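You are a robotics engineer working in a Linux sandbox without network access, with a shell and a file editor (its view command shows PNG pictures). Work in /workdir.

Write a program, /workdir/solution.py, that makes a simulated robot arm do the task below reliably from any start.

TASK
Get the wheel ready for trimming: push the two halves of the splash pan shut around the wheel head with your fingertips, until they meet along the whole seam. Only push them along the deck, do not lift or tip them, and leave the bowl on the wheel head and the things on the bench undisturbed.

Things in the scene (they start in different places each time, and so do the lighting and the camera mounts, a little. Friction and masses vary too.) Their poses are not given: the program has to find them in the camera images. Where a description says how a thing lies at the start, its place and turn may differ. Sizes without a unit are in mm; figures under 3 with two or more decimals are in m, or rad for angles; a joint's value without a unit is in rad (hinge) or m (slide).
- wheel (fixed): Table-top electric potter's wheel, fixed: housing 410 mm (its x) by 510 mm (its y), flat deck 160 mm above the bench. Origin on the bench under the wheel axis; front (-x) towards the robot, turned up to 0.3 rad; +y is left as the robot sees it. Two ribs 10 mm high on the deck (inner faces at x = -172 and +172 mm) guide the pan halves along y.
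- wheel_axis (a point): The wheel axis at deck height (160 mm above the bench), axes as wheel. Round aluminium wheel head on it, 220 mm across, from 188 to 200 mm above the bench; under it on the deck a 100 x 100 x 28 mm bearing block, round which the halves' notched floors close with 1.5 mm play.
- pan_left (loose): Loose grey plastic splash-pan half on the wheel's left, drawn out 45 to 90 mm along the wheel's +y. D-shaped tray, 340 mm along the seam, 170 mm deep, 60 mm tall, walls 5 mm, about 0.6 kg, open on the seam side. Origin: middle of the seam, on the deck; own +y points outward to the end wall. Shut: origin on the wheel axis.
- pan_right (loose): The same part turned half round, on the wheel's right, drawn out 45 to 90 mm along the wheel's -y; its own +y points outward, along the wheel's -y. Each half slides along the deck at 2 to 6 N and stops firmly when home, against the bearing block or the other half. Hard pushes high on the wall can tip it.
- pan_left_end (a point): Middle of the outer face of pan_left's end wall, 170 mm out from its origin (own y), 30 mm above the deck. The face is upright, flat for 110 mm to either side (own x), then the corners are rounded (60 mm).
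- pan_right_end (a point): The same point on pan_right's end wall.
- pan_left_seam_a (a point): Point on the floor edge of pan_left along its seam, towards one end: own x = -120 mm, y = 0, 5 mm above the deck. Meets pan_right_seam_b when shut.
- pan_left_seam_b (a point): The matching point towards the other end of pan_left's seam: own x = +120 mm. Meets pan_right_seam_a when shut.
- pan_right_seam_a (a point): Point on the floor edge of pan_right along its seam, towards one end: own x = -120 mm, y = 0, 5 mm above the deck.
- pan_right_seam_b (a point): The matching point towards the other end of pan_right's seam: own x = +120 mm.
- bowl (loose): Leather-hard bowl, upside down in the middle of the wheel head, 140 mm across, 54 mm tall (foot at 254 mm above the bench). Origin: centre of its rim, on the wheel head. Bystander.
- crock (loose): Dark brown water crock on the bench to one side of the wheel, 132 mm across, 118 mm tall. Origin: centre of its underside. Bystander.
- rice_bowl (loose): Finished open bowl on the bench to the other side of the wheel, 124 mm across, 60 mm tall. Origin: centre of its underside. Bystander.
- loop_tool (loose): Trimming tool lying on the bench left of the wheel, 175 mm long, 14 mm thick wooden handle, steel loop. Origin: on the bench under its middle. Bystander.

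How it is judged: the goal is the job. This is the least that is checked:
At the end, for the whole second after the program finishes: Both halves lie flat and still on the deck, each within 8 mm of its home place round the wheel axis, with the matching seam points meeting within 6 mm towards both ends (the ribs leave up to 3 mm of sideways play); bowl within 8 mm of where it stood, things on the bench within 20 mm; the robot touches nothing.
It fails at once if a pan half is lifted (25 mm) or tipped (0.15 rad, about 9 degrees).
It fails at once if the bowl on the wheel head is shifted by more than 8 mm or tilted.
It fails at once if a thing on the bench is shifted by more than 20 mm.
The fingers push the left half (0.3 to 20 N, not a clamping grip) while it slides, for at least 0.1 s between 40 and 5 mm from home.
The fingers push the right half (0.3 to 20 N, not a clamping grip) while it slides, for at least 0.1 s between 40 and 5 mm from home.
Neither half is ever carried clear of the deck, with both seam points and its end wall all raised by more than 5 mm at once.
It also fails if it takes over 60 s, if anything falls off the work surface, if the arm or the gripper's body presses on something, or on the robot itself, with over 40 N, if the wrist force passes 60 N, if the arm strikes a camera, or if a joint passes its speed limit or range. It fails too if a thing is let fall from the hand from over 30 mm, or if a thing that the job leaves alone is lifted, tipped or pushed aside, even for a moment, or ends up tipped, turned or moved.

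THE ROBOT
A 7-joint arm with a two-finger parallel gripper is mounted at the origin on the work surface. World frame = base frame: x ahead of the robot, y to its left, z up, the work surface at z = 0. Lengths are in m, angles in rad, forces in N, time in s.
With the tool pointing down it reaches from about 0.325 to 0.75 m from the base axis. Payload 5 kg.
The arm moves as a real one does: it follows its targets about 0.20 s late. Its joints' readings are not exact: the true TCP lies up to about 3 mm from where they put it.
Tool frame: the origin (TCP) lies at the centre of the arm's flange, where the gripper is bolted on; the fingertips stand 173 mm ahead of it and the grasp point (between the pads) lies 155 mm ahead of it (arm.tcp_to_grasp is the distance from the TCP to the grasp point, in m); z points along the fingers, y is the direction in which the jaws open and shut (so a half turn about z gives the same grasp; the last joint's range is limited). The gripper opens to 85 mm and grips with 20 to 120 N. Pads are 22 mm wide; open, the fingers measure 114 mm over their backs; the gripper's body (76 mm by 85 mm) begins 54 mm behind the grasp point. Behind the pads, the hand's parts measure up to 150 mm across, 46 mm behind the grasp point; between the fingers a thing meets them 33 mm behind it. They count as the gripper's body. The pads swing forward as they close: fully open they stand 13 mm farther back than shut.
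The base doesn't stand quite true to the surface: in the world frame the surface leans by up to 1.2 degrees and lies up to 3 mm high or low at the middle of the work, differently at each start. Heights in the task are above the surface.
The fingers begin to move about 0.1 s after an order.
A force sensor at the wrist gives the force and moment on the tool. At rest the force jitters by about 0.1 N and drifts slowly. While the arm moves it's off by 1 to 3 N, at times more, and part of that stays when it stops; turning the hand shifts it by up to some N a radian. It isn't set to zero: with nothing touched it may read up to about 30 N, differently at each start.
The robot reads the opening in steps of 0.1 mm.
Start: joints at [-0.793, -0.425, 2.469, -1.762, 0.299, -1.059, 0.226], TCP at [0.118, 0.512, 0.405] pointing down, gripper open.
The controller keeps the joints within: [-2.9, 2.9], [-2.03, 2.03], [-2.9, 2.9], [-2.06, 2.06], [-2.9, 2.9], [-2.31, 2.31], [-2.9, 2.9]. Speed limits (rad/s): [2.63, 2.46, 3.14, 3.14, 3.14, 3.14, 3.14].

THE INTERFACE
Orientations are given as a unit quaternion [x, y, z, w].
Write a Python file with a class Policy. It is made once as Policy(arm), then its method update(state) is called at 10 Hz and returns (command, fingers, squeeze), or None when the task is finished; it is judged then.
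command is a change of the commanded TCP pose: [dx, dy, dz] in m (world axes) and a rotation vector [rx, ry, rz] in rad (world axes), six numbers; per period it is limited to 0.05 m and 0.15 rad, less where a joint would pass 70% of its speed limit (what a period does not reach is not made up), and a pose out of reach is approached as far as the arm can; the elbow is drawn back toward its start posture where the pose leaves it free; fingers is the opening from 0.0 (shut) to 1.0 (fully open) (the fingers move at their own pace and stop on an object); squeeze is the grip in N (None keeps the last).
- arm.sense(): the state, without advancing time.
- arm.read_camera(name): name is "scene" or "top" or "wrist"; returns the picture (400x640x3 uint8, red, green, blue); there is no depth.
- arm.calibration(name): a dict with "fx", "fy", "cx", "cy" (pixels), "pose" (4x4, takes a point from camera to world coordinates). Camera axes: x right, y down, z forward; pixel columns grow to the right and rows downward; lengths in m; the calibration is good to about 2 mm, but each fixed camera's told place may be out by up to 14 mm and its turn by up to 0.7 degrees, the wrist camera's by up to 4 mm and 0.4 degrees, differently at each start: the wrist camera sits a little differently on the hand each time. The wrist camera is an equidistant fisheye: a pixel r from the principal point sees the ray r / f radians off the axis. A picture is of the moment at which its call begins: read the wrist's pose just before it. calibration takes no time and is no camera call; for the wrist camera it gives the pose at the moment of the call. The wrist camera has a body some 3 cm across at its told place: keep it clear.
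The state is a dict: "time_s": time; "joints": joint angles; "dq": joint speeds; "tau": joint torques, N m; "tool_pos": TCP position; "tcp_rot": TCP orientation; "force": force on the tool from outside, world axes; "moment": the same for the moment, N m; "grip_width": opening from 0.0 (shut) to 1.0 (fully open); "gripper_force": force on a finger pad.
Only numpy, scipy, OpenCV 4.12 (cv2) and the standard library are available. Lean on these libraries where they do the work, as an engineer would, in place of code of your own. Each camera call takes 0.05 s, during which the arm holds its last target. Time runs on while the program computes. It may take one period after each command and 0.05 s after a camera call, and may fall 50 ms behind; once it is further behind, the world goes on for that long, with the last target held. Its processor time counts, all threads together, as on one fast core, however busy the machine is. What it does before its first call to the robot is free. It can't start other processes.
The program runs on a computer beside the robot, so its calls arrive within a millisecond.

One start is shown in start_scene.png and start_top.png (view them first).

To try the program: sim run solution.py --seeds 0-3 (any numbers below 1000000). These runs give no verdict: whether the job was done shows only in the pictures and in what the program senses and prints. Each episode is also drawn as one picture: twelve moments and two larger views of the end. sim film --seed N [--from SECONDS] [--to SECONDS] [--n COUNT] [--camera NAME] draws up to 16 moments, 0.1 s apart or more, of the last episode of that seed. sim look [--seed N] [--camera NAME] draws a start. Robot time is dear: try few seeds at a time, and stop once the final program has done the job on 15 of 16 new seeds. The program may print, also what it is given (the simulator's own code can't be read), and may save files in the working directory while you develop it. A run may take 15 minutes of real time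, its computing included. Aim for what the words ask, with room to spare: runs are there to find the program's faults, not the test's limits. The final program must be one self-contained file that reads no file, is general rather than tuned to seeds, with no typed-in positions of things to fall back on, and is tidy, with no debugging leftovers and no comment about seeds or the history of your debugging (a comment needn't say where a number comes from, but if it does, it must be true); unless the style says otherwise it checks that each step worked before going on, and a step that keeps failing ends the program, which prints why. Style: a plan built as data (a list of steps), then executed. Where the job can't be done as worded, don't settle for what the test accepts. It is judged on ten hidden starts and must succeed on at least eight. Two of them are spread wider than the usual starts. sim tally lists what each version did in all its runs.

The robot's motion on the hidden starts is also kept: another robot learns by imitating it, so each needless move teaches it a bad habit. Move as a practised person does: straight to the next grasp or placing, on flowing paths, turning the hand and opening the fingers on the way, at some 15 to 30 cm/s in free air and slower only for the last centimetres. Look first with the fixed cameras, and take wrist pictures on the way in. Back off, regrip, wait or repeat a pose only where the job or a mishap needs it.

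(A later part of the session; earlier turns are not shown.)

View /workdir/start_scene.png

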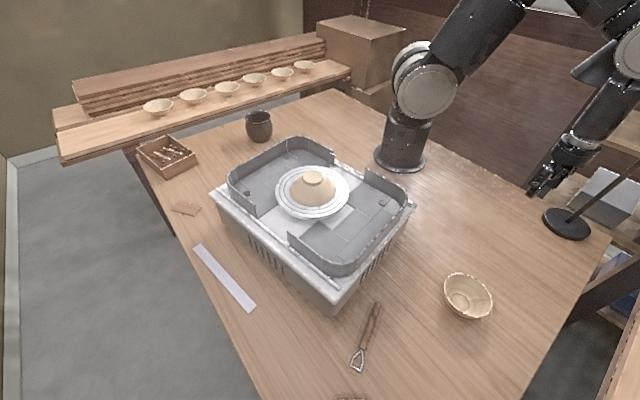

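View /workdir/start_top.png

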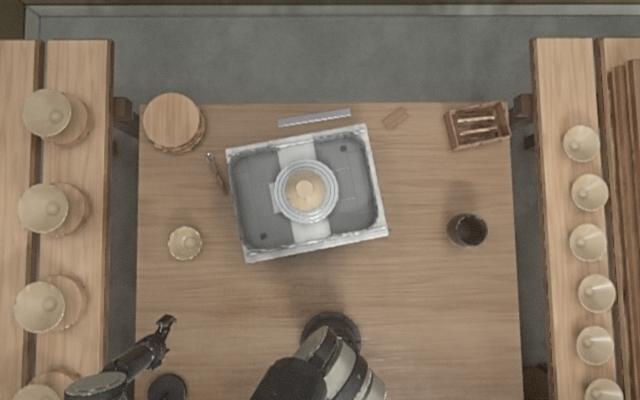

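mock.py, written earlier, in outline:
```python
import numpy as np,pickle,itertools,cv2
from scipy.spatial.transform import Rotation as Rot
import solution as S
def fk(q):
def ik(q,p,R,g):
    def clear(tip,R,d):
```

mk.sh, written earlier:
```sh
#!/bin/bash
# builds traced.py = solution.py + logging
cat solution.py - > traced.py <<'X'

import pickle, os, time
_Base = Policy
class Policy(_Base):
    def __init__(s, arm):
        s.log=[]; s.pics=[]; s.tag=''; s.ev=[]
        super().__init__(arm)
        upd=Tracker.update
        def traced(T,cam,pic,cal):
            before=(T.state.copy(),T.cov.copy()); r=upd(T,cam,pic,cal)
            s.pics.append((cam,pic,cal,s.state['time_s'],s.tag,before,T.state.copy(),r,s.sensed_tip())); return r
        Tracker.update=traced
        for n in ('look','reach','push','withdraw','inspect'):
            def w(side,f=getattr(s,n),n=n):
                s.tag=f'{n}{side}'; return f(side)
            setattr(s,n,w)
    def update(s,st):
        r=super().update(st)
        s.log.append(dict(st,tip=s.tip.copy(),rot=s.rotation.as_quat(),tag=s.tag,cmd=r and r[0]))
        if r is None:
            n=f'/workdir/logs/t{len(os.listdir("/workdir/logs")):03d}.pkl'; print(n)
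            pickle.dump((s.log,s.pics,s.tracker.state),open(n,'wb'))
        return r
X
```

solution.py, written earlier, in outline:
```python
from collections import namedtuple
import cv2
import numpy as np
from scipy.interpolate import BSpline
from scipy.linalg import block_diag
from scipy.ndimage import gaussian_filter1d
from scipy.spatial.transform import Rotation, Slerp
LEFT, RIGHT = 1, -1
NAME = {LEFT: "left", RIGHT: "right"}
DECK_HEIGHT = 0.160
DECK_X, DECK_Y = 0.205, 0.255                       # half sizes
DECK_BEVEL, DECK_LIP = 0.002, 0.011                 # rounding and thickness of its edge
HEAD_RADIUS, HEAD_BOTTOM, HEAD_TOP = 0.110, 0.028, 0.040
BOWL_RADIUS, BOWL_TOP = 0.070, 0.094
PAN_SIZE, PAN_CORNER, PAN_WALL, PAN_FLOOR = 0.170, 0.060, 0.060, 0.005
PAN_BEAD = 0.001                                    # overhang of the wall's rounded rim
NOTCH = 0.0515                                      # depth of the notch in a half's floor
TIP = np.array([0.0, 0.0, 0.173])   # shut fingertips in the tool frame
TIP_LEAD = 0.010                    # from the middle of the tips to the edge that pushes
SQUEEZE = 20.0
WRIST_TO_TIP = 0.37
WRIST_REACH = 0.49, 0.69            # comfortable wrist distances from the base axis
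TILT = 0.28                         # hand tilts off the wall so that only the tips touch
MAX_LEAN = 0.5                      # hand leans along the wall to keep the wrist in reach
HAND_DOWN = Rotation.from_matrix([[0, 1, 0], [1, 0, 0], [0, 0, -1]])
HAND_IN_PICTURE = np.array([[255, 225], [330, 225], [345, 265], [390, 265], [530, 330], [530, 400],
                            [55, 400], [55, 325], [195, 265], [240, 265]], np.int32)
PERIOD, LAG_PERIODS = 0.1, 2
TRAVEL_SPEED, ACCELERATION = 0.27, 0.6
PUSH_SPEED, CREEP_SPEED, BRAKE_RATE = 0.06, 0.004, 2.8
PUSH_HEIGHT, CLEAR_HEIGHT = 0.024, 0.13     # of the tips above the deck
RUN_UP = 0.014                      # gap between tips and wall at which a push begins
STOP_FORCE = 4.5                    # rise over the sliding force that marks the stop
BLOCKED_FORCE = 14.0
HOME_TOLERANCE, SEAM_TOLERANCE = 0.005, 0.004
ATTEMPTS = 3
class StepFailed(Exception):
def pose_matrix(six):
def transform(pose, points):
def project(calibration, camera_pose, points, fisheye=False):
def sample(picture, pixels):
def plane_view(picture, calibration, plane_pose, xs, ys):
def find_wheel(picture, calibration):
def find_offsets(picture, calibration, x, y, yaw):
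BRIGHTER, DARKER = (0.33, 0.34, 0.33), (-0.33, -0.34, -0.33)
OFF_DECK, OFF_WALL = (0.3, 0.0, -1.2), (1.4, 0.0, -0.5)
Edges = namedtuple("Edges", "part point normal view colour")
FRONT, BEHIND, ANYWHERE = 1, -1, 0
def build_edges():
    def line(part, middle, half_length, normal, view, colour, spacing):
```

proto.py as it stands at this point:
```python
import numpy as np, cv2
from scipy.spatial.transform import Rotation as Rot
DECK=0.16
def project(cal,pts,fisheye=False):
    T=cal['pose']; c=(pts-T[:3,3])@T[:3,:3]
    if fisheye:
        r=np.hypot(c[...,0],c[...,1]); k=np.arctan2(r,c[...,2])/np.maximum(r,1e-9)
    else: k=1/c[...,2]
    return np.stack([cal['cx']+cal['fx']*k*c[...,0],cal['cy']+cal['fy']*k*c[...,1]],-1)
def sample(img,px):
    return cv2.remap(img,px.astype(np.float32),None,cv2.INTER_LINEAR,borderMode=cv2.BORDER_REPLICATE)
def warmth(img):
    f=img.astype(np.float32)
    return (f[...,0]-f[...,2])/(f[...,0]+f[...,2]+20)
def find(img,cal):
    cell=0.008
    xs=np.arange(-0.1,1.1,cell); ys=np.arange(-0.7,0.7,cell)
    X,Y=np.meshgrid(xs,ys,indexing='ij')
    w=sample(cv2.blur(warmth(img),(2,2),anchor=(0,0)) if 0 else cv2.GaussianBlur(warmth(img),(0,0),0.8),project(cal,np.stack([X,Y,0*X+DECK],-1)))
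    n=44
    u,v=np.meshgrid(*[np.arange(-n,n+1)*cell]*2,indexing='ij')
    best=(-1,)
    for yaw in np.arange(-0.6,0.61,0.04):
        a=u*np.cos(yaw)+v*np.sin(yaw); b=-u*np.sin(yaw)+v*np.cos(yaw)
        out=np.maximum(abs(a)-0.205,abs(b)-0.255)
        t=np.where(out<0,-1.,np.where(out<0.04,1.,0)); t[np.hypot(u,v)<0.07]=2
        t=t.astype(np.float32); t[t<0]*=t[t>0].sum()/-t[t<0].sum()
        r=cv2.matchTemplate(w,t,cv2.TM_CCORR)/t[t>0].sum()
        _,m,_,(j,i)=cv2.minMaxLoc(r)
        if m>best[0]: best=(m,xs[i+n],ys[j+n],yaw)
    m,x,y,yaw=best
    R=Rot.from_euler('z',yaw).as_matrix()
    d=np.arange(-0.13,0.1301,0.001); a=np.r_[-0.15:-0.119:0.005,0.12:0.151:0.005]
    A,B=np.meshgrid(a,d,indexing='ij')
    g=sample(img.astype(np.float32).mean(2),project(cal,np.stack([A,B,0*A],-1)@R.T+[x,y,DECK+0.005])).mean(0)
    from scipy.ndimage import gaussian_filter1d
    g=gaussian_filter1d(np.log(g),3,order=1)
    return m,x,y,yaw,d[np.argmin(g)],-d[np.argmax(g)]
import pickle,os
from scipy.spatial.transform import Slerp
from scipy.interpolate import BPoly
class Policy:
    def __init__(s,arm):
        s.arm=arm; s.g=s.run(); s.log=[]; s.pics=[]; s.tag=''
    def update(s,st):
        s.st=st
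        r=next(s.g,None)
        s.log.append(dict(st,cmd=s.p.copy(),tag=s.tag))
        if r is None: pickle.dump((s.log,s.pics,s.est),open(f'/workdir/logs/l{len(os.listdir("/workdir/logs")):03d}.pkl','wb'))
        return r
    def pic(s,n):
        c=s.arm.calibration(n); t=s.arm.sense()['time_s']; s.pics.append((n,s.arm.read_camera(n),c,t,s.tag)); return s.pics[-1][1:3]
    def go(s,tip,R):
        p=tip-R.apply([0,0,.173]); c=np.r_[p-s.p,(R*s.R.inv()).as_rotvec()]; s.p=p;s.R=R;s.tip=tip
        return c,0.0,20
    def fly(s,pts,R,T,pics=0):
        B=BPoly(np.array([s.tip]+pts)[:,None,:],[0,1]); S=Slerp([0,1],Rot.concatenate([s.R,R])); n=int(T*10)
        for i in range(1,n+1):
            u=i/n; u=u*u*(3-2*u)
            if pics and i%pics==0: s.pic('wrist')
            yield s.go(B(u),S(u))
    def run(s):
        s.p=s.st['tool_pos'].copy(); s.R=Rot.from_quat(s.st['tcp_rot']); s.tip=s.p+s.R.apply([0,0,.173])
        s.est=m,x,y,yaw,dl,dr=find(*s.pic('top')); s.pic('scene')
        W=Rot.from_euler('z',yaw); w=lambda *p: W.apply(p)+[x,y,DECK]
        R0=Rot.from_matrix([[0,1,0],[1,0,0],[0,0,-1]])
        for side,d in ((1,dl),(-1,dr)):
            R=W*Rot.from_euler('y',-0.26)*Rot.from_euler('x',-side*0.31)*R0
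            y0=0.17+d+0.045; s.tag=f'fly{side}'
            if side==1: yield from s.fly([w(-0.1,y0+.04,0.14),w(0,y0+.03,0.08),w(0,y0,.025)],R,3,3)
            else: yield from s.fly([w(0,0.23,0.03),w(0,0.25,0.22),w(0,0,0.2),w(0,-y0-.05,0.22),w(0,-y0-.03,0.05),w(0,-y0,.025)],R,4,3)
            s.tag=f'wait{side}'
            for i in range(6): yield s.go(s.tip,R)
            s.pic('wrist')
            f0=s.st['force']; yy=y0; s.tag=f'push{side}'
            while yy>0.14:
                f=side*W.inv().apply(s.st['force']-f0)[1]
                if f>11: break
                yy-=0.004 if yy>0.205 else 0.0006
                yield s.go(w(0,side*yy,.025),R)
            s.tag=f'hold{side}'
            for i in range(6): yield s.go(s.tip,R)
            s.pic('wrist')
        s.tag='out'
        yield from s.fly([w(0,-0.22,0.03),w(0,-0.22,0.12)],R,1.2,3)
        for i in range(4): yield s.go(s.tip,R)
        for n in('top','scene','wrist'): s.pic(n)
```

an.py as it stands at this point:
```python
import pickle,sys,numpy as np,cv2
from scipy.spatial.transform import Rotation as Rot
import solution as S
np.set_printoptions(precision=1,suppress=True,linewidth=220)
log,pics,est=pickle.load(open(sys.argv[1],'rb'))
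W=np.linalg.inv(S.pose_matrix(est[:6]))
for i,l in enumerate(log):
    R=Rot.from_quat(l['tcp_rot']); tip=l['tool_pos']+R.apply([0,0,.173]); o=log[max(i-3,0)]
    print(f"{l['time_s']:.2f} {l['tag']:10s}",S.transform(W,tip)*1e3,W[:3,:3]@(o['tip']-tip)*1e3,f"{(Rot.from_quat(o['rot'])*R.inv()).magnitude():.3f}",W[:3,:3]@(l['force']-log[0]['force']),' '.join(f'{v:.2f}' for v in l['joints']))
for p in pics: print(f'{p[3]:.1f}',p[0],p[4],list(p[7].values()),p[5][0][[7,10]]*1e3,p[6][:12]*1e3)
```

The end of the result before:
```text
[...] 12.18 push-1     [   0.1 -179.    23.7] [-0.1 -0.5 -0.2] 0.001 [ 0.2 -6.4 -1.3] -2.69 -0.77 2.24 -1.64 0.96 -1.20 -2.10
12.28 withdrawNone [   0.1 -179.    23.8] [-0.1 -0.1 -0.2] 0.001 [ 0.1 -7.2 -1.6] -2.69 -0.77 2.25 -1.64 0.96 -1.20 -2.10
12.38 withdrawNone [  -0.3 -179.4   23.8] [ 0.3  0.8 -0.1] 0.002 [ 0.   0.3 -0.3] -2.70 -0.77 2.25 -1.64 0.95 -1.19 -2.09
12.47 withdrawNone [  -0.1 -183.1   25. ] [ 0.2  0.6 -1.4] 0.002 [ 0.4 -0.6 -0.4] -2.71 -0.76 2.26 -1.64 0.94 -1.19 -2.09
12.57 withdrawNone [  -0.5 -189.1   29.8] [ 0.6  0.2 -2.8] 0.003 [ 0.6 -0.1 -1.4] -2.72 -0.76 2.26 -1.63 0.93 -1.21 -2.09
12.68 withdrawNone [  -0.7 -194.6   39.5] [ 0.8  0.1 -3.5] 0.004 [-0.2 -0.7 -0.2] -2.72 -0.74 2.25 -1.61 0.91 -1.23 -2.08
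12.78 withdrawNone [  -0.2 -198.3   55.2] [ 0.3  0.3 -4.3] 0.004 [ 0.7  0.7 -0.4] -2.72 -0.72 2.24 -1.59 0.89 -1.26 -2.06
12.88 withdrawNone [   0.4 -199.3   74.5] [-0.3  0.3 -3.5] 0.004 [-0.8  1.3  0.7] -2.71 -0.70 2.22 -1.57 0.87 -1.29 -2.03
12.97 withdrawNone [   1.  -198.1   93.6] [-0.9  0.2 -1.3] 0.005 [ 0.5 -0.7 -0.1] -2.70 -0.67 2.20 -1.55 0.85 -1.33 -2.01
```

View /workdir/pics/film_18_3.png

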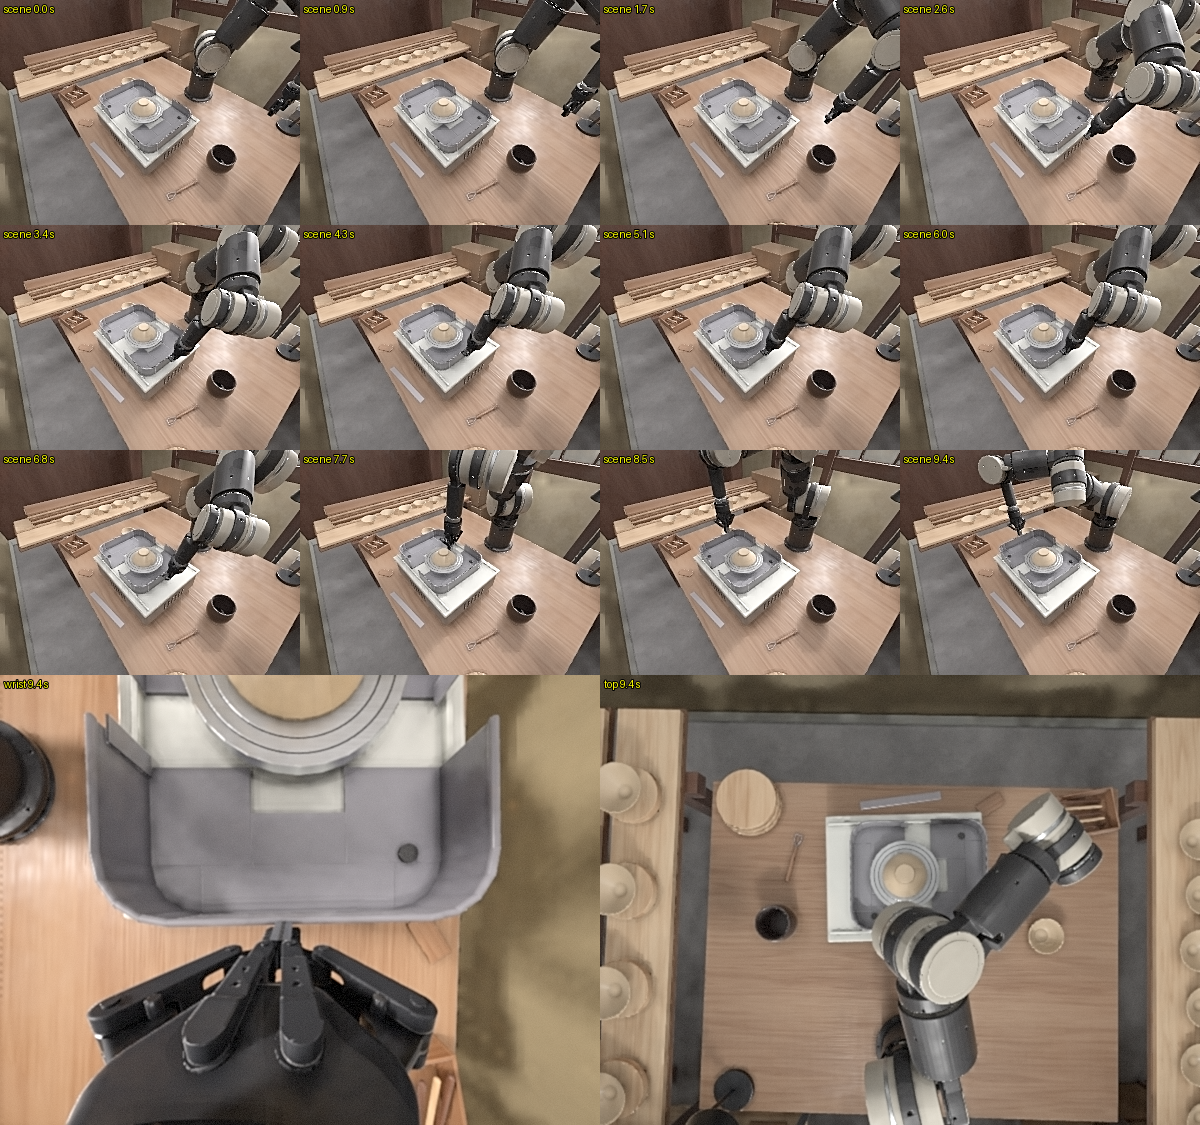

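```bash
cd /workdir; python3 - <<'E'
s=open('mk.sh').read()
s=s.replace("        if r is None:\n","        if r is not None and s.tracker:\n            if not hasattr(s,'f'): s.f=open(f'/workdir/live/{s.tracker.state[0]*1e3:.0f}_{s.tracker.state[1]*1e3:.0f}.pkl','wb')\n            pickle.dump((s.log[-1],s.tracker.state),s.f); s.f.flush()\n        if r is None:\n")
open('mk.sh','w').write(s)
s=open('an.py').read()
s=s.replace("log,pics,est=pickle.load(open(sys.argv[1],'rb'))","""f=open(sys.argv[1],'rb')
if 'live' in sys.argv[1]:
    log=[];pics=[]
    while f.peek(1): l,est=pickle.load(f); log.append(l)
else: log,pics,est=pickle.load(f)""")
open('an.py','w').write(s)
E
mkdir -p live; ./mk.sh; sim run traced.py --seeds 3 | head -3; python3 an.py live/* | tail -32
```

```text
seed 3: stopped at 9.36 s: the force at the wrist passed 60 N (9.36 s, 0.17 s of it while the program computed)
  peaks (forces smoothed over 0.04 s; joint_speed as a share of its limit): {'wrist_N': 62.37, 'joint_speed': 0.63}
seed 3 drawn, picture: /workdir/pics/film_19_3.png
6.12 push1      [  2.  179.1  25.2] [-0.  -0.1 -0.1] 0.000 [-0.2  2.6 -2.2] -1.93 -0.84 2.58 -1.34 0.20 -1.23 -0.93
6.22 push1      [  2.  179.   25.1] [-0.  -0.4 -0.1] 0.001 [-0.9  5.  -1.5] -1.93 -0.84 2.58 -1.35 0.20 -1.23 -0.93
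6.33 push1      [  2.  178.9  25.1] [ 0.  -0.7 -0.1] 0.001 [-1.3  7.4 -0.6] -1.93 -0.84 2.58 -1.35 0.20 -1.23 -0.93
6.42 reach-1    [  2.  178.9  25.1] [ 0.  -1.  -0.1] 0.002 [-1.3  7.  -1.2] -1.93 -0.84 2.58 -1.35 0.20 -1.23 -0.93
6.53 reach-1    [  2.  179.3  25.5] [ 0.  -1.9 -0.4] 0.002 [-0.6 -0.1 -0.8] -1.93 -0.84 2.58 -1.34 0.20 -1.23 -0.93
6.62 reach-1    [  2.1 183.   27.6] [-0.1 -1.8 -2.6] 0.002 [ 0.1  0.6 -0.2] -1.93 -0.84 2.58 -1.33 0.21 -1.24 -0.93
6.72 reach-1    [  2.  189.4  31.8] [-0.  -0.3 -3.4] 0.001 [ 0.3  0.6 -1.3] -1.93 -0.84 2.58 -1.31 0.21 -1.26 -0.92
6.83 reach-1    [  1.4 194.7  39.8] [ 0.5  1.3 -2.7] 0.004 [-0.6  0.2 -1.8] -1.92 -0.84 2.57 -1.29 0.21 -1.29 -0.92
6.92 reach-1    [  0.7 196.8  53.2] [ 1.   2.2 -1.8] 0.004 [-0.1  0.7 -1.1] -1.92 -0.83 2.57 -1.27 0.21 -1.32 -0.92
7.03 reach-1    [  0.9 194.1  71.5] [ 0.6  2.5 -1.1] 0.003 [ 1.  -0.6 -1.1] -1.92 -0.80 2.56 -1.26 0.20 -1.35 -0.93
7.12 reach-1    [  1.4 186.8  91.2] [-0.   1.6 -0.8] 0.006 [ 0.8  0.7 -1.9] -1.92 -0.76 2.55 -1.26 0.20 -1.37 -0.95
7.22 reach-1    [  2.1 174.2 108.6] [-0.9  1.4 -1.6] 0.010 [ 0.7  0.7 -0.8] -1.93 -0.72 2.54 -1.27 0.19 -1.38 -0.97
7.33 reach-1    [  1.7 155.4 122.2] [-0.6  1.8 -1.4] 0.011 [-0.8 -0.5  0.3] -1.95 -0.68 2.53 -1.29 0.19 -1.38 -1.00
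7.42 reach-1    [  1.6 132.8 132.8] [-0.5  0.4 -1.1] 0.010 [ 0.   1.4 -0.8] -1.97 -0.63 2.52 -1.32 0.19 -1.37 -1.04
7.53 reach-1    [  2. 108. 141.] [-1. -0. -2.] 0.010 [ 1.3 -0.2 -1.1] -2.00 -0.59 2.52 -1.35 0.19 -1.36 -1.08
7.62 reach-1    [  2.1  82.3 146.6] [-1.1 -0.2 -2.9] 0.011 [ 0.3  0.8 -0.6] -2.04 -0.55 2.52 -1.38 0.19 -1.34 -1.13
7.72 reach-1    [  2.3  55.7 150.6] [-1.3  0.1 -3.7] 0.011 [-0.3 -1.3 -0. ] -2.09 -0.52 2.52 -1.40 0.20 -1.33 -1.19
7.83 reach-1    [  2.3  29.6 153. ] [-1.3 -0.1 -3.9] 0.011 [-1.  -1.5  0.3] -2.15 -0.50 2.53 -1.41 0.22 -1.31 -1.25
7.97 reach-1    [  1.8  -8.7 154.6] [-0.8 11.9 -4.4] 0.022 [-1.2 -0.2 -0.1] -2.25 -0.48 2.54 -1.41 0.25 -1.30 -1.34
8.07 reach-1    [  1.2 -28.8 154.2] [-0.2  5.7 -3.5] 0.013 [ 0.4 -0.1  0. ] -2.31 -0.48 2.55 -1.40 0.28 -1.30 -1.39
8.18 reach-1    [  2.1 -50.1 153.9] [-1.3  0.5 -4.1] 0.012 [ 0.1 -0.5 -0.6] -2.38 -0.48 2.57 -1.39 0.31 -1.30 -1.46
8.28 reach-1    [  2.2 -75.8 153.2] [-1.4 -0.3 -4.6] 0.009 [-1.6  1.6  0.7] -2.47 -0.50 2.58 -1.36 0.35 -1.31 -1.53
8.38 reach-1    [   2.2 -103.   151.9] [-1.4  0.5 -5. ] 0.007 [-0.3 -1.1  1.1] -2.56 -0.52 2.60 -1.32 0.38 -1.32 -1.60
8.47 reach-1    [   2.1 -130.   150. ] [-1.4  1.2 -5. ] 0.006 [ 0.1 -0.3  1. ] -2.65 -0.55 2.62 -1.28 0.42 -1.35 -1.67
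8.57 reach-1    [   2.1 -156.4  147.1] [-1.4  1.3 -4.9] 0.006 [ 1.  -0.1  0.2] -2.74 -0.59 2.64 -1.22 0.46 -1.37 -1.74
8.72 reach-1    [   0.5 -194.   140.5] [ 0.1 12.8 -2. ] 0.015 [ 0.8 -0.9 -1.8] -2.85 -0.65 2.63 -1.14 0.53 -1.42 -1.84
8.82 reach-1    [  -1.5 -211.6  138.3] [ 2.1  4.6 -5.1] 0.024 [-1.2  0.7 -0.4] -2.88 -0.71 2.54 -1.09 0.64 -1.46 -1.93
8.93 reach-1    [  -5.2 -232.2  133.8] [ 5.7 -0.7 -8.4] 0.030 [ 0.7 -1.5  1.1] -2.89 -0.81 2.37 -1.05 0.80 -1.53 -2.04
9.03 reach-1    [ -10.7 -248.4  118.9] [11.1 -8.5 -4.9] 0.035 [1.3 0.2 1. ] -2.90 -0.93 2.18 -1.04 0.97 -1.59 -2.15
9.12 reach-1    [ -15.2 -260.5   94.1] [ 15.5 -14.9   5.7] 0.048 [ 0.3 -1.8 -0.9] -2.90 -1.02 2.06 -1.05 1.08 -1.61 -2.23
9.22 reach-1    [ -17.3 -261.4   72.8] [ 17.5 -27.5   9.5] 0.042 [-0.5  0.6 -1.3] -2.90 -1.08 2.02 -1.07 1.14 -1.61 -2.29
9.32 reach-1    [ -16.2 -262.9   60.8] [ 16.3 -33.9   2.4] 0.031 [-2.7 -0.1 11.6] -2.90 -1.10 2.00 -1.09 1.18 -1.60 -2.33
```

```bash
cd /workdir; cat > ctl.py <<'E'
import numpy as np,pickle,glob,itertools,cv2
from mock import fk,q0,lim
np.set_printoptions(precision=2,suppress=True,linewidth=200)
def step(q,c,n=3,lam=.02,g=.1):
    p,R,_=fk(q); p=p+c[:3]; R=cv2.Rodrigues(c[3:])[0]@R
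    for it in range(n):
        a,B,J=fk(q); e=np.r_[p-a,cv2.Rodrigues(R@B.T)[0].ravel()]
        Jp=J.T@np.linalg.inv(J@J.T+lam**2*np.eye(6))
        q=np.clip(q+Jp@e+(np.eye(7)-np.linalg.pinv(J)@J)@(q0-q)*g/n,-lim,lim)
    return q
if __name__=='__main__':
    f=open(glob.glob('live/*')[0],'rb'); L=[]
    while f.peek(1): L.append(pickle.load(f)[0])
    logs=[L,pickle.load(open('logs/t003.pkl','rb'))[0][:-1]]; res=[]
    for n,lam,g in itertools.product((2,3,5,8,12,20,30),(.01,.05),(.02,.05,.1,.2,.5)):
        E=[];PE=[]
        for L in logs:
            q=L[0]['joints']; Q=[]
            for l in L: q=step(q,l['cmd'],n,lam,g); Q.append(q)
            E.append(np.sqrt(np.mean((np.array(Q)[:-3]-[l['joints'] for l in L[3:]])**2)))
            PE.append(np.linalg.norm(fk(Q[-4])[0]-L[-1]['tool_pos']))
        res.append((sum(E),n,lam,g,np.round(E,3),np.round(PE,3)))
    np.set_printoptions(precision=3)
    for r in sorted(res,key=lambda r:r[0])[:10]: print(r)
E
OMP_NUM_THREADS=1 python3 ctl.py
```

```text
(np.float64(0.13588630768119808), 30, 0.01, 0.02, array([0.043, 0.093]), array([0.069, 0.019]))
(np.float64(0.13665415921389334), 30, 0.05, 0.02, array([0.043, 0.094]), array([0.068, 0.019]))
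(np.float64(0.1515339918751939), 20, 0.01, 0.02, array([0.05 , 0.102]), array([0.076, 0.027]))
(np.float64(0.1524672798818602), 20, 0.05, 0.02, array([0.05 , 0.102]), array([0.074, 0.027]))
(np.float64(0.17335597360302268), 12, 0.01, 0.02, array([0.06 , 0.114]), array([0.088, 0.04 ]))
(np.float64(0.1743826427871581), 12, 0.05, 0.02, array([0.06 , 0.114]), array([0.087, 0.04 ]))
(np.float64(0.17487879255251598), 30, 0.01, 0.05, array([0.045, 0.13 ]), array([0.073, 0.026]))
(np.float64(0.1754098319533613), 30, 0.05, 0.05, array([0.046, 0.13 ]), array([0.072, 0.026]))
(np.float64(0.18642209294212492), 20, 0.01, 0.05, array([0.052, 0.134]), array([0.081, 0.035]))
(np.float64(0.18704921539869737), 20, 0.05, 0.05, array([0.053, 0.134]), array([0.08 , 0.035]))
```

```bash
cd /workdir; cat > ctl.py <<'E'
import numpy as np,pickle,glob,itertools,cv2
from mock import fk,q0,lim,vl
np.set_printoptions(precision=2,suppress=True,linewidth=200)
def step(q,c,n=60,lam=.02,g=.05,act=0):
    p,R,J=fk(q); p=p+c[:3]; R=cv2.Rodrigues(c[3:])[0]@R; qs=q
    q=q+(np.eye(7)-np.linalg.pinv(J)@J)@(q0-q)*g
    for it in range(n):
        a,B,J=fk(q); e=np.r_[p-a,cv2.Rodrigues(R@B.T)[0].ravel()]
        if np.linalg.norm(e)<1e-4 and (abs(q)<=lim).all(): break
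        if act: J=J*(abs(q)<lim-1e-9)
        q=np.clip(q+J.T@np.linalg.solve(J@J.T+lam**2*np.eye(6),e),-lim,lim)
    return qs+(q-qs)/max(1,(abs(q-qs)/(.07*vl)).max())
if __name__=='__main__':
    f=open(glob.glob('live/*')[0],'rb'); L=[]
    while f.peek(1): L.append(pickle.load(f)[0])
    logs=[L,pickle.load(open('logs/t003.pkl','rb'))[0][:-1]]; res=[]
    for n,act,g in itertools.product((10,60,200),(0,1),(0.01,.02,.05,.1,.2)):
        E=[];PE=[]
        for L in logs:
            q=L[0]['joints']; Q=[]
            for l in L: q=step(q,l['cmd'],n,.02,g,act); Q.append(q)
            E.append(np.sqrt(np.mean((np.array(Q)[:-3]-[l['joints'] for l in L[3:]])**2)))
            PE.append(np.linalg.norm(fk(Q[-4])[0]-L[-1]['tool_pos']))
        res.append((sum(E),n,act,g,np.round(E,3),np.round(PE,3)))
    np.set_printoptions(precision=3)
    for r in sorted(res,key=lambda r:r[0])[:10]: print(r)
E
OMP_NUM_THREADS=1 python3 ctl.py
```

```text
(np.float64(0.0747028366020122), 200, 0, 0.01, array([0.033, 0.041]), array([0.052, 0.002]))
(np.float64(0.08632292862845246), 60, 0, 0.01, array([0.035, 0.052]), array([0.061, 0.006]))
(np.float64(0.10648484007529233), 200, 0, 0.02, array([0.034, 0.073]), array([0.052, 0.002]))
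(np.float64(0.11539873138323453), 60, 0, 0.02, array([0.035, 0.08 ]), array([0.062, 0.006]))
(np.float64(0.15169785365647134), 200, 0, 0.05, array([0.034, 0.118]), array([0.052, 0.002]))
(np.float64(0.15809624238146947), 60, 0, 0.05, array([0.036, 0.122]), array([0.063, 0.008]))
(np.float64(0.16311141337959376), 10, 0, 0.01, array([0.062, 0.101]), array([0.089, 0.04 ]))
(np.float64(0.16760996394219535), 200, 0, 0.1, array([0.033, 0.134]), array([0.053, 0.002]))
(np.float64(0.16775862872894598), 10, 1, 0.2, array([0.031, 0.137]), array([0.006, 0.003]))
(np.float64(0.16790541964869032), 60, 1, 0.2, array([0.031, 0.137]), array([0.006, 0.003]))
```

```bash
cd /workdir; time sim look --seed 100 --camera top; mkdir -p looks; for s in $(seq 101 160); do echo $s; done | xargs -P 3 -I{} sh -c 'sim look --seed {} --camera top' > looks/out.txt 2>&1; tail -3 looks/out.txt; ls pics | head -20
```

```bash
cd /workdir; cat > edge.py <<'E'
import numpy as np
from scipy.optimize import minimize
from mock import fk,q0,lim
import cv2
np.set_printoptions(precision=2,suppress=True,linewidth=200)
u=np.array([.239,-.971,0]); v=np.array([.971,.239,0])
for z in (.36,.42,.48):
  for a in (.3,.4,.5,.55,.6,.65):
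    def con(q):
        p,R,_=fk(q); return np.r_[p@v-a,p[2]-z,R[0,2],R[1,2]]
    r=minimize(lambda q:-fk(q)[0]@u,[-2.89,-1.0,2.0,-1.1,1.1,-1.6,-2.2],constraints=dict(type='eq',fun=con),bounds=[(-2.9,-2.89)]+[(-l,l) for l in lim[1:]],method='SLSQP')
    print(z,a,round(-r.fun,3),r.x,fk(r.x)[0],r.success)
E
python3 edge.py
```

```text
picture: /workdir/pics/look_1.png
picture: /workdir/pics/look_59.png
picture: /workdir/pics/look_60.png
picture: /workdir/pics/look_61.png
film_13_0.png
film_14_10.png
film_18_1.png
film_18_2.png
film_18_3.png
film_18_4.png
film_19_3.png
look_1.png
look_10.png
look_11.png
look_12.png
look_13.png
look_14.png
look_15.png
look_16.png
look_17.png
look_18.png
look_19.png
look_2.png
look_20.png

real	0m3.594s
user	0m0.038s
sys	0m0.022s
```

```text
0.36 0.3 0.476 [-2.9  -0.95  2.   -1.59  0.91 -1.21 -2.2 ] [ 0.41 -0.39  0.36] True
0.36 0.4 0.48 [-2.9  -1.07  1.99 -1.33  0.97 -1.33 -2.2 ] [ 0.5  -0.37  0.36] True
0.36 0.5 0.461 [-2.9  -1.15  2.03 -1.06  0.98 -1.42 -2.2 ] [ 0.6  -0.33  0.36] True
0.36 0.55 0.442 [-2.9  -1.18  2.07 -0.92  0.96 -1.45 -2.2 ] [ 0.64 -0.3   0.36] True
0.36 0.6 0.415 [-2.9  -1.21  2.14 -0.76  0.91 -1.49 -2.2 ] [ 0.68 -0.26  0.36] True
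0.36 0.65 0.378 [-2.9  -1.23  2.25 -0.58  0.82 -1.53 -2.2 ] [ 0.72 -0.21  0.36] True
0.42 0.3 0.482 [-2.9  -0.83  2.01 -1.51  0.76 -1.3  -2.2 ] [ 0.41 -0.4   0.42] True
0.42 0.4 0.478 [-2.9  -0.96  2.01 -1.26  0.85 -1.41 -2.2 ] [ 0.5  -0.37  0.42] True
0.42 0.5 0.454 [-2.9  -1.06  2.05 -0.99  0.88 -1.5  -2.2 ] [ 0.59 -0.32  0.42] True
0.42 0.55 0.432 [-2.9  -1.09  2.1  -0.85  0.87 -1.54 -2.2 ] [ 0.64 -0.29  0.42] True
0.42 0.6 0.401 [-2.9  -1.12  2.18 -0.69  0.83 -1.58 -2.2 ] [ 0.68 -0.25  0.42] True
0.42 0.65 0.359 [-2.9  -1.15  2.33 -0.5   0.73 -1.63 -2.2 ] [ 0.72 -0.19  0.42] True
0.48 0.3 0.484 [-2.9  -0.73  2.02 -1.4   0.66 -1.41 -2.2 ] [ 0.41 -0.4   0.48] True
0.48 0.4 0.473 [-2.9  -0.87  2.03 -1.17  0.76 -1.51 -2.2 ] [ 0.5  -0.36  0.48] True
0.48 0.5 0.441 [-2.9  -0.97  2.09 -0.91  0.8  -1.6  -2.2 ] [ 0.59 -0.31  0.48] True
0.48 0.55 0.415 [-2.9  -1.01  2.14 -0.76  0.79 -1.64 -2.2 ] [ 0.63 -0.27  0.48] True
0.48 0.6 0.38 [-2.9  -1.04  2.25 -0.59  0.74 -1.69 -2.2 ] [ 0.67 -0.23  0.48] True
0.48 0.65 0.332 [-2.9  -1.07  2.46 -0.38  0.6  -1.76 -2.2 ] [ 0.71 -0.17  0.48] True
```

```bash
cd /workdir; cat > dist.py <<'E'
import pickle,glob,numpy as np,cv2
import solution as S
from scipy.spatial.transform import Rotation as Rot
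np.set_printoptions(precision=3,suppress=True,linewidth=200)
D=[pickle.load(open(f,'rb'))['top'][1] for f in glob.glob('data/p*')]
cal=dict(D[0]); P=np.eye(4); P[:3,3]=np.mean([d['pose'][:3,3] for d in D],0); P[:3,:3]=Rot.from_matrix([d['pose'][:3,:3] for d in D]).mean().as_matrix(); cal['pose']=P
out=[]
for f in glob.glob('pics/look_*'):
    im=cv2.imread(f)[:,:,::-1].copy(); assert im.shape==(400,640,3)
    w=S.find_wheel(im,cal); T=S.Tracker(*w,S.find_offsets(im,cal,*w)); r=T.update('top',im,cal); s=T.state
    e=[S.transform(T.wheel_pose(),np.array([0,k*(.17+T.offset(k)),0]))[:2] for k in(1,-1)]
    out.append([*s[[0,1,5,7,10]],*e[0],np.hypot(*e[0]),*e[1],np.hypot(*e[1]),e[1]@[.239,-.971],*r.values()])
out=np.array(out); out=out[np.argsort(out[:,11])]; print(out); print(out.min(0),out.max(0),sep='\n'); np.save('dist.npy',out)
E
python3 dist.py
```

```text
[[  0.552   0.128  -0.115   0.053   0.045   0.578   0.349   0.675   0.527  -0.086   0.534   0.21  184.     51.     50.   ]
 [  0.545   0.141   0.303   0.067   0.067   0.475   0.368   0.6     0.616  -0.085   0.622   0.23  169.     33.     58.   ]
 [  0.573   0.118   0.283   0.063   0.059   0.508   0.342   0.613   0.637  -0.102   0.646   0.252 164.     33.     56.   ]
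 [  0.563   0.072  -0.185   0.075   0.058   0.608   0.313   0.683   0.521  -0.152   0.543   0.272 154.     30.     62.   ]
 [  0.557   0.101   0.159   0.087   0.069   0.516   0.355   0.626   0.595  -0.135   0.61    0.273 160.     44.     45.   ]
 [  0.533   0.097   0.085   0.078   0.074   0.512   0.344   0.617   0.554  -0.146   0.573   0.274 149.     46.     44.   ]
 [  0.565   0.098   0.235   0.048   0.068   0.514   0.31    0.601   0.621  -0.133   0.635   0.278 196.     50.     61.   ]
 [  0.582   0.086  -0.159   0.08    0.084   0.622   0.332   0.705   0.542  -0.165   0.566   0.289 124.     52.     55.   ]
 [  0.566   0.069  -0.075   0.058   0.063   0.583   0.296   0.654   0.548  -0.164   0.572   0.29  191.     53.     53.   ]
 [  0.564   0.07   -0.113   0.059   0.071   0.59    0.298   0.661   0.537  -0.169   0.563   0.292 177.     20.     56.   ]
 [  0.543   0.078   0.184   0.079   0.074   0.497   0.323   0.593   0.588  -0.162   0.609   0.297 137.     51.     43.   ]
 [  0.562   0.072  -0.095   0.058   0.078   0.584   0.299   0.656   0.538  -0.175   0.566   0.299 161.     32.     41.   ]
 [  0.569   0.07   -0.008   0.049   0.076   0.571   0.289   0.64    0.567  -0.175   0.594   0.306 164.     35.     56.   ]
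 [  0.541   0.076   0.048   0.054   0.085   0.53    0.3     0.609   0.554  -0.179   0.582   0.306 171.     45.     52.   ]
 [  0.511   0.069   0.242   0.068   0.089   0.454   0.3     0.544   0.573  -0.182   0.601   0.313 127.     49.     49.   ]
 [  0.562   0.049   0.098   0.063   0.062   0.539   0.281   0.608   0.585  -0.182   0.613   0.317 183.     53.     44.   ]
 [  0.553   0.042  -0.188   0.049   0.078   0.594   0.258   0.648   0.507  -0.201   0.545   0.317 162.     50.     43.   ]
 [  0.579   0.012  -0.215   0.089   0.049   0.634   0.265   0.687   0.532  -0.202   0.569   0.323 151.     47.     52.   ]
 [  0.539   0.037   0.008   0.084   0.068   0.537   0.291   0.611   0.54   -0.201   0.576   0.324 145.     31.     41.   ]
 [  0.554   0.063   0.066   0.081   0.088   0.537   0.313   0.622   0.571  -0.194   0.603   0.325 142.     57.     55.   ]
 [  0.591   0.031   0.109   0.069   0.058   0.565   0.269   0.625   0.616  -0.196   0.646   0.337 177.     50.     43.   ]
 [  0.597  -0.001  -0.297   0.066   0.056   0.666   0.225   0.703   0.531  -0.217   0.574   0.338 177.     48.     57.   ]
 [  0.548  -0.026   0.064   0.09    0.048   0.531   0.234   0.58    0.562  -0.243   0.612   0.371 173.     56.     30.   ]
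 [  0.544  -0.051  -0.277   0.049   0.055   0.604   0.16    0.625   0.483  -0.267   0.552   0.374 196.     48.     47.   ]
 [  0.578  -0.02   -0.116   0.078   0.073   0.606   0.226   0.647   0.549  -0.261   0.608   0.385 151.     44.     58.   ]
 [  0.543  -0.015  -0.091   0.051   0.085   0.563   0.205   0.599   0.52   -0.268   0.585   0.385 171.     47.     59.   ]
 [  0.548  -0.027   0.133   0.052   0.06    0.518   0.192   0.553   0.578  -0.255   0.632   0.386 189.     53.     25.   ]
 [  0.588  -0.018   0.063   0.062   0.063   0.573   0.214   0.612   0.602  -0.251   0.652   0.388 169.     36.     34.   ]
 [  0.571  -0.004   0.111   0.081   0.084   0.543   0.245   0.596   0.599  -0.256   0.652   0.392 112.     16.     52.   ]
 [  0.576  -0.061  -0.228   0.079   0.051   0.632   0.181   0.658   0.526  -0.276   0.594   0.394 162.     41.     48.   ]
 [  0.547  -0.018   0.115   0.049   0.081   0.522   0.2     0.559   0.576  -0.267   0.635   0.397 164.     47.     50.   ]
 [  0.552  -0.043  -0.219   0.047   0.082   0.599   0.169   0.622   0.497  -0.289   0.575   0.4   172.     47.     42.   ]
 [  0.584  -0.011   0.304   0.05    0.082   0.518   0.199   0.555   0.659  -0.251   0.705   0.401 154.     23.     43.   ]
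 [  0.581  -0.05    0.15    0.049   0.051   0.549   0.166   0.573   0.614  -0.269   0.67    0.408 190.     27.     45.   ]
 [  0.576  -0.075  -0.159   0.068   0.047   0.613   0.16    0.634   0.541  -0.288   0.613   0.409 196.     64.     54.   ]
 [  0.586  -0.081  -0.207   0.047   0.043   0.63    0.132   0.644   0.542  -0.289   0.614   0.41  196.     38.     53.   ]
 [  0.564  -0.082  -0.147   0.067   0.047   0.599   0.153   0.618   0.532  -0.297   0.609   0.415 191.     44.     51.   ]
 [  0.567  -0.038   0.049   0.088   0.079   0.554   0.22    0.596   0.579  -0.286   0.646   0.416  81.     55.     66.   ]
 [  0.552  -0.035   0.011   0.049   0.088   0.55    0.185   0.58    0.555  -0.292   0.628   0.417 172.     56.     37.   ]
 [  0.59   -0.077  -0.138   0.047   0.049   0.62    0.138   0.635   0.56   -0.294   0.632   0.419 189.     46.     54.   ]
 [  0.569  -0.084  -0.191   0.072   0.053   0.615   0.154   0.634   0.527  -0.303   0.608   0.42  184.     49.     50.   ]
 [  0.566  -0.076  -0.065   0.068   0.052   0.582   0.161   0.604   0.552  -0.298   0.627   0.421 187.     42.     50.   ]
 [  0.548  -0.073  -0.247   0.061   0.079   0.605   0.151   0.623   0.487  -0.315   0.58    0.422 147.     41.     42.   ]
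 [  0.535  -0.078   0.06    0.057   0.06    0.522   0.148   0.543   0.549  -0.308   0.629   0.43  180.     36.     51.   ]
 [  0.534  -0.094  -0.112   0.048   0.058   0.559   0.123   0.572   0.509  -0.321   0.602   0.433 195.     45.     37.   ]
 [  0.543  -0.058   0.26    0.071   0.078   0.482   0.175   0.512   0.607  -0.297   0.676   0.434 159.     52.     43.   ]
 [  0.563  -0.083   0.071   0.09    0.057   0.544   0.176   0.572   0.579  -0.31    0.656   0.439 160.     52.     57.   ]
 [  0.534  -0.117  -0.156   0.075   0.049   0.572   0.125   0.585   0.5    -0.333   0.601   0.443 185.     55.     52.   ]
 [  0.594  -0.074  -0.047   0.072   0.07    0.606   0.167   0.628   0.583  -0.314   0.662   0.444 163.     40.     45.   ]
 [  0.548  -0.084   0.29    0.085   0.063   0.475   0.16    0.501   0.614  -0.307   0.687   0.445 127.     61.     35.   ]
 [  0.562  -0.057   0.205   0.086   0.089   0.509   0.194   0.545   0.614  -0.311   0.689   0.449 136.     53.     47.   ]
 [  0.551  -0.088   0.308   0.052   0.063   0.484   0.124   0.5     0.622  -0.31    0.695   0.449 188.     52.     30.   ]
 [  0.559  -0.098   0.135   0.086   0.056   0.525   0.156   0.547   0.589  -0.322   0.672   0.453 157.     53.     38.   ]
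 [  0.6    -0.078   0.215   0.05    0.068   0.553   0.137   0.569   0.65   -0.311   0.721   0.457 162.     46.     44.   ]
 [  0.548  -0.085  -0.066   0.065   0.087   0.563   0.15    0.583   0.531  -0.342   0.631   0.459 141.     46.     43.   ]
 [  0.56   -0.098   0.089   0.068   0.063   0.539   0.139   0.556   0.581  -0.33    0.668   0.459 164.     52.     28.   ]
 [  0.533  -0.122  -0.222   0.079   0.083   0.588   0.121   0.6     0.477  -0.368   0.603   0.472 127.     46.     38.   ]
 [  0.578  -0.143  -0.185   0.08    0.05    0.624   0.102   0.632   0.537  -0.359   0.647   0.477 162.     45.     54.   ]
 [  0.54   -0.128   0.264   0.081   0.076   0.474   0.114   0.488   0.604  -0.366   0.706   0.5   124.     44.     42.   ]
 [  0.578  -0.144   0.051   0.08    0.057   0.565   0.106   0.575   0.589  -0.371   0.696   0.501 175.     49.     33.   ]
 [  0.568  -0.133   0.11    0.072   0.086   0.541   0.108   0.551   0.596  -0.387   0.71    0.518 162.     61.     59.   ]]
[ 0.511 -0.144 -0.297  0.047  0.043  0.454  0.102  0.488  0.477 -0.387  0.534  0.21  81.    16.    25.   ]
[  0.6     0.141   0.308   0.09    0.089   0.666   0.368   0.705   0.659  -0.085   0.721   0.518 196.     64.     66.   ]
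```

```bash
cd /workdir; cat > null.py <<'E'
import numpy as np,pickle,glob
from mock import fk,q0,lim
np.set_printoptions(precision=2,suppress=True,linewidth=200)
for f in ('logs/l000.pkl','logs/t003.pkl'):
    L=pickle.load(open(f,'rb'))[0]; Q=np.array([l['joints'] for l in L]); print(f)
    for i in list(range(0,len(Q)-4,4)):
        if f.endswith('l000.pkl') and 50<i<125: continue
        q=(Q[i]+Q[i+4])/2; n=np.linalg.svd(fk(q)[2])[2][-1]; n*=np.sign(n[2])
        print(i,q,n,f'pull {n@(q0-q):.3f} move {n@(Q[i+4]-Q[i])/4:.4f}')
E
python3 null.py
```

```text
logs/l000.pkl
0 [-0.82 -0.43  2.47 -1.75  0.3  -1.07  0.2 ] [-0.34  0.24  0.66 -0.01 -0.41  0.03  0.46] pull 0.001 move -0.0003
4 [-0.97 -0.46  2.48 -1.68  0.29 -1.13  0.09] [-0.33  0.24  0.67 -0.01 -0.42  0.02  0.45] pull 0.001 move 0.0000
8 [-1.31 -0.59  2.52 -1.44  0.29 -1.26 -0.13] [-0.3   0.24  0.68 -0.   -0.46  0.02  0.43] pull 0.004 move 0.0000
12 [-1.65 -0.8   2.56 -1.09  0.28 -1.43 -0.3 ] [-0.23  0.23  0.69 -0.01 -0.53  0.01  0.37] pull 0.022 move -0.0002
16 [-1.87 -1.01  2.59 -0.74  0.26 -1.58 -0.37] [-0.14  0.2   0.71 -0.03 -0.6  -0.01  0.28] pull 0.043 move 0.0009
20 [-1.99 -1.16  2.6  -0.5   0.22 -1.68 -0.38] [-0.08  0.18  0.71 -0.05 -0.64 -0.02  0.2 ] pull 0.080 move 0.0021
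24 [-2.01 -1.23  2.6  -0.46  0.19 -1.68 -0.37] [-0.06  0.18  0.7  -0.07 -0.65 -0.02  0.19] pull 0.092 move 0.0020
28 [-2.   -1.24  2.59 -0.51  0.17 -1.65 -0.36] [-0.07  0.18  0.7  -0.06 -0.65 -0.03  0.2 ] pull 0.074 move 0.0015
32 [-1.99 -1.24  2.59 -0.53  0.17 -1.64 -0.36] [-0.08  0.19  0.7  -0.06 -0.65 -0.03  0.21] pull 0.061 move 0.0013
36 [-1.98 -1.22  2.59 -0.57  0.16 -1.61 -0.36] [-0.09  0.19  0.7  -0.05 -0.64 -0.03  0.23] pull 0.046 move 0.0011
40 [-1.96 -1.18  2.58 -0.68  0.16 -1.56 -0.37] [-0.11  0.2   0.69 -0.04 -0.63 -0.04  0.26] pull 0.031 move 0.0005
44 [-1.94 -1.13  2.58 -0.79  0.16 -1.49 -0.39] [-0.14  0.22  0.68 -0.03 -0.62 -0.04  0.3 ] pull 0.030 move 0.0001
48 [-1.92 -1.09  2.57 -0.9   0.15 -1.43 -0.4 ] [-0.16  0.23  0.67 -0.03 -0.61 -0.04  0.33] pull 0.033 move 0.0003
128 [-1.86 -0.93  2.54 -1.27  0.12 -1.22 -0.46] [-0.21  0.26  0.62 -0.03 -0.57 -0.04  0.42] pull 0.059 move -0.0001
132 [-1.86 -0.91  2.54 -1.24  0.13 -1.24 -0.46] [-0.21  0.26  0.63 -0.03 -0.57 -0.04  0.41] pull 0.050 move 0.0001
136 [-1.85 -0.83  2.52 -1.25  0.13 -1.25 -0.49] [-0.22  0.25  0.64 -0.03 -0.55 -0.04  0.41] pull 0.042 move -0.0010
140 [-1.81 -0.62  2.45 -1.41  0.09 -1.2  -0.55] [-0.25  0.26  0.65 -0.02 -0.51 -0.05  0.43] pull 0.036 move -0.0015
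144 [-1.68 -0.24  2.33 -1.71 -0.08 -1.14 -0.57] [-0.4   0.21  0.72 -0.01 -0.34 -0.1   0.39] pull -0.111 move 0.0062
148 [-1.74  0.14  2.35 -1.96 -0.27 -1.1  -0.59] [-0.6  -0.42  0.42  0.1   0.39  0.21 -0.28] pull -0.260 move 0.0309
152 [-2.16  0.14  2.52 -2.05 -0.12 -0.93 -0.92] [-0.62 -0.35  0.51  0.13  0.35  0.13 -0.26] pull -0.805 move 0.2073
156 [-2.53 -0.11  2.59 -2.04  0.26 -0.73 -1.42] [-0.59 -0.02  0.75  0.07 -0.15  0.02  0.25] pull -0.688 move -0.0020
160 [-2.69 -0.25  2.65 -2.01  0.51 -0.66 -1.71] [-0.45  0.1   0.67  0.02 -0.37  0.09  0.44] pull -0.101 move -0.0024
164 [-2.77 -0.3   2.71 -2.    0.6  -0.63 -1.8 ] [-0.42  0.1   0.65  0.02 -0.41  0.12  0.46] pull 0.010 move -0.0009
168 [-2.79 -0.31  2.73 -1.99  0.62 -0.63 -1.83] [-0.42  0.1   0.64  0.02 -0.42  0.12  0.46] pull 0.028 move -0.0001
172 [-2.78 -0.31  2.73 -2.    0.62 -0.62 -1.82] [-0.41  0.1   0.64  0.01 -0.42  0.12  0.46] pull 0.034 move 0.0003
176 [-2.74 -0.3   2.72 -2.01  0.61 -0.61 -1.78] [-0.41  0.1   0.64  0.01 -0.42  0.12  0.47] pull 0.045 move 0.0004
180 [-2.69 -0.29  2.71 -2.03  0.6  -0.59 -1.74] [-0.41  0.1   0.64  0.01 -0.42  0.12  0.47] pull 0.059 move 0.0008
184 [-2.64 -0.28  2.7  -2.05  0.59 -0.57 -1.69] [-0.41  0.1   0.63  0.   -0.42  0.12  0.48] pull 0.075 move 0.0015
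188 [-2.6  -0.28  2.7  -2.06  0.58 -0.55 -1.65] [-0.41  0.1   0.63  0.   -0.43  0.11  0.49] pull 0.085 move 0.0023
192 [-2.58 -0.27  2.7  -2.06  0.57 -0.55 -1.63] [-0.4   0.1   0.63  0.   -0.43  0.11  0.49] pull 0.085 move 0.0015
196 [-2.58 -0.27  2.7  -2.06  0.57 -0.54 -1.62] [-0.4   0.1   0.63 -0.   -0.43  0.11  0.49] pull 0.084 move 0.0001
200 [-2.58 -0.27  2.7  -2.06  0.57 -0.55 -1.62] [-0.41  0.1   0.63  0.   -0.43  0.11  0.49] pull 0.081 move -0.0001
204 [-2.57 -0.25  2.68 -2.06  0.54 -0.57 -1.61] [-0.43  0.09  0.65  0.01 -0.4   0.1   0.46] pull -0.014 move 0.0004
208 [-2.52 -0.16  2.62 -2.03  0.43 -0.67 -1.52] [-0.53  0.03  0.73  0.05 -0.26  0.06  0.34] pull -0.425 move -0.0033
212 [-2.46 -0.06  2.58 -2.    0.31 -0.77 -1.4 ] [-0.64 -0.09  0.75  0.09 -0.03  0.03  0.13] pull -0.886 move -0.0028
logs/t003.pkl
0 [-0.8  -0.42  2.47 -1.77  0.3  -1.06  0.21] [-0.34  0.24  0.66 -0.01 -0.41  0.03  0.47] pull 0.001 move -0.0003
4 [-0.88 -0.41  2.46 -1.78  0.28 -1.07  0.14] [-0.34  0.24  0.67 -0.01 -0.4   0.02  0.46] pull 0.002 move -0.0001
8 [-1.06 -0.44  2.47 -1.75  0.26 -1.11 -0.01] [-0.34  0.25  0.67 -0.01 -0.4   0.01  0.46] pull 0.004 move -0.0008
12 [-1.3  -0.55  2.49 -1.63  0.24 -1.19 -0.17] [-0.31  0.26  0.66 -0.01 -0.43 -0.    0.46] pull 0.017 move -0.0010
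16 [-1.53 -0.7   2.52 -1.45  0.21 -1.27 -0.3 ] [-0.27  0.26  0.66 -0.01 -0.48 -0.02  0.44] pull 0.030 move -0.0006
20 [-1.74 -0.85  2.55 -1.25  0.19 -1.32 -0.41] [-0.23  0.25  0.66 -0.01 -0.53 -0.02  0.41] pull 0.033 move -0.0004
24 [-1.88 -0.93  2.57 -1.15  0.18 -1.32 -0.49] [-0.22  0.24  0.65 -0.02 -0.56 -0.03  0.39] pull 0.033 move -0.0003
28 [-1.9  -0.91  2.57 -1.21  0.17 -1.27 -0.53] [-0.22  0.24  0.64 -0.02 -0.56 -0.03  0.4 ] pull 0.042 move -0.0011
32 [-1.9  -0.87  2.56 -1.3   0.16 -1.21 -0.55] [-0.23  0.25  0.63 -0.02 -0.55 -0.03  0.42] pull 0.058 move -0.0007
36 [-1.89 -0.84  2.55 -1.39  0.16 -1.17 -0.57] [-0.24  0.26  0.62 -0.02 -0.55 -0.03  0.44] pull 0.072 move -0.0009
40 [-1.89 -0.81  2.54 -1.45  0.15 -1.13 -0.59] [-0.24  0.26  0.61 -0.03 -0.54 -0.03  0.45] pull 0.085 move -0.0009
44 [-1.88 -0.8   2.54 -1.47  0.15 -1.12 -0.59] [-0.24  0.27  0.61 -0.03 -0.54 -0.03  0.46] pull 0.094 move -0.0008
48 [-1.88 -0.79  2.53 -1.48  0.15 -1.11 -0.6 ] [-0.24  0.27  0.6  -0.03 -0.54 -0.03  0.46] pull 0.100 move -0.0007
52 [-1.88 -0.79  2.53 -1.49  0.15 -1.11 -0.6 ] [-0.24  0.27  0.6  -0.03 -0.54 -0.03  0.46] pull 0.105 move -0.0007
56 [-1.88 -0.79  2.53 -1.49  0.15 -1.11 -0.6 ] [-0.24  0.27  0.6  -0.03 -0.54 -0.03  0.46] pull 0.110 move -0.0005
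60 [-1.88 -0.79  2.53 -1.5   0.15 -1.1  -0.61] [-0.24  0.27  0.6  -0.03 -0.54 -0.03  0.47] pull 0.114 move -0.0005
64 [-1.88 -0.79  2.53 -1.48  0.15 -1.12 -0.6 ] [-0.24  0.27  0.6  -0.03 -0.54 -0.03  0.46] pull 0.112 move -0.0004
68 [-1.88 -0.75  2.51 -1.43  0.15 -1.19 -0.62] [-0.25  0.27  0.63 -0.02 -0.52 -0.03  0.45] pull 0.097 move -0.0007
72 [-1.89 -0.59  2.46 -1.48  0.13 -1.23 -0.69] [-0.28  0.27  0.66 -0.02 -0.47 -0.04  0.44] pull 0.067 move -0.0017
76 [-1.98 -0.37  2.42 -1.63  0.13 -1.19 -0.86] [-0.36  0.23  0.7  -0.   -0.38 -0.04  0.42] pull -0.017 move -0.0049
80 [-2.22 -0.27  2.44 -1.68  0.23 -1.17 -1.16] [-0.43  0.17  0.74  0.02 -0.31  0.01  0.38] pull -0.119 move -0.0034
84 [-2.6  -0.37  2.5  -1.6   0.43 -1.22 -1.53] [-0.39  0.19  0.73  0.02 -0.35  0.07  0.39] pull -0.005 move -0.0100
88 [-2.86 -0.61  2.39 -1.5   0.71 -1.3  -1.93] [-0.24  0.3   0.66 -0.02 -0.45  0.2   0.42] pull 0.748 move -0.1512
92 [-2.87 -0.81  2.23 -1.51  0.93 -1.32 -2.18] [-0.13  0.38  0.59 -0.04 -0.48  0.32  0.39] pull 1.344 move -0.0299
96 [-2.83 -0.84  2.21 -1.56  0.99 -1.28 -2.21] [-0.12  0.39  0.58 -0.04 -0.48  0.35  0.39] pull 1.428 move -0.0015
100 [-2.77 -0.84  2.19 -1.6   1.   -1.26 -2.19] [-0.11  0.4   0.57 -0.04 -0.48  0.36  0.39] pull 1.450 move 0.0004
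104 [-2.72 -0.82  2.19 -1.62  1.01 -1.24 -2.16] [-0.11  0.4   0.56 -0.04 -0.47  0.36  0.39] pull 1.450 move 0.0061
108 [-2.7  -0.8   2.2  -1.63  0.99 -1.23 -2.14] [-0.12  0.4   0.56 -0.04 -0.47  0.35  0.4 ] pull 1.413 move 0.0117
112 [-2.69 -0.78  2.23 -1.64  0.97 -1.21 -2.11] [-0.13  0.39  0.57 -0.04 -0.47  0.34  0.41] pull 1.356 move 0.0119
116 [-2.7  -0.77  2.25 -1.63  0.95 -1.2  -2.09] [-0.14  0.38  0.57 -0.04 -0.47  0.33  0.41] pull 1.299 move 0.0101
120 [-2.71 -0.71  2.23 -1.59  0.89 -1.27 -2.05] [-0.14  0.38  0.59 -0.04 -0.47  0.31  0.42] pull 1.276 move 0.0063
124 [-2.69 -0.64  2.19 -1.53  0.82 -1.36 -1.97] [-0.13  0.38  0.6  -0.05 -0.47  0.28  0.42] pull 1.264 move 0.0115
```

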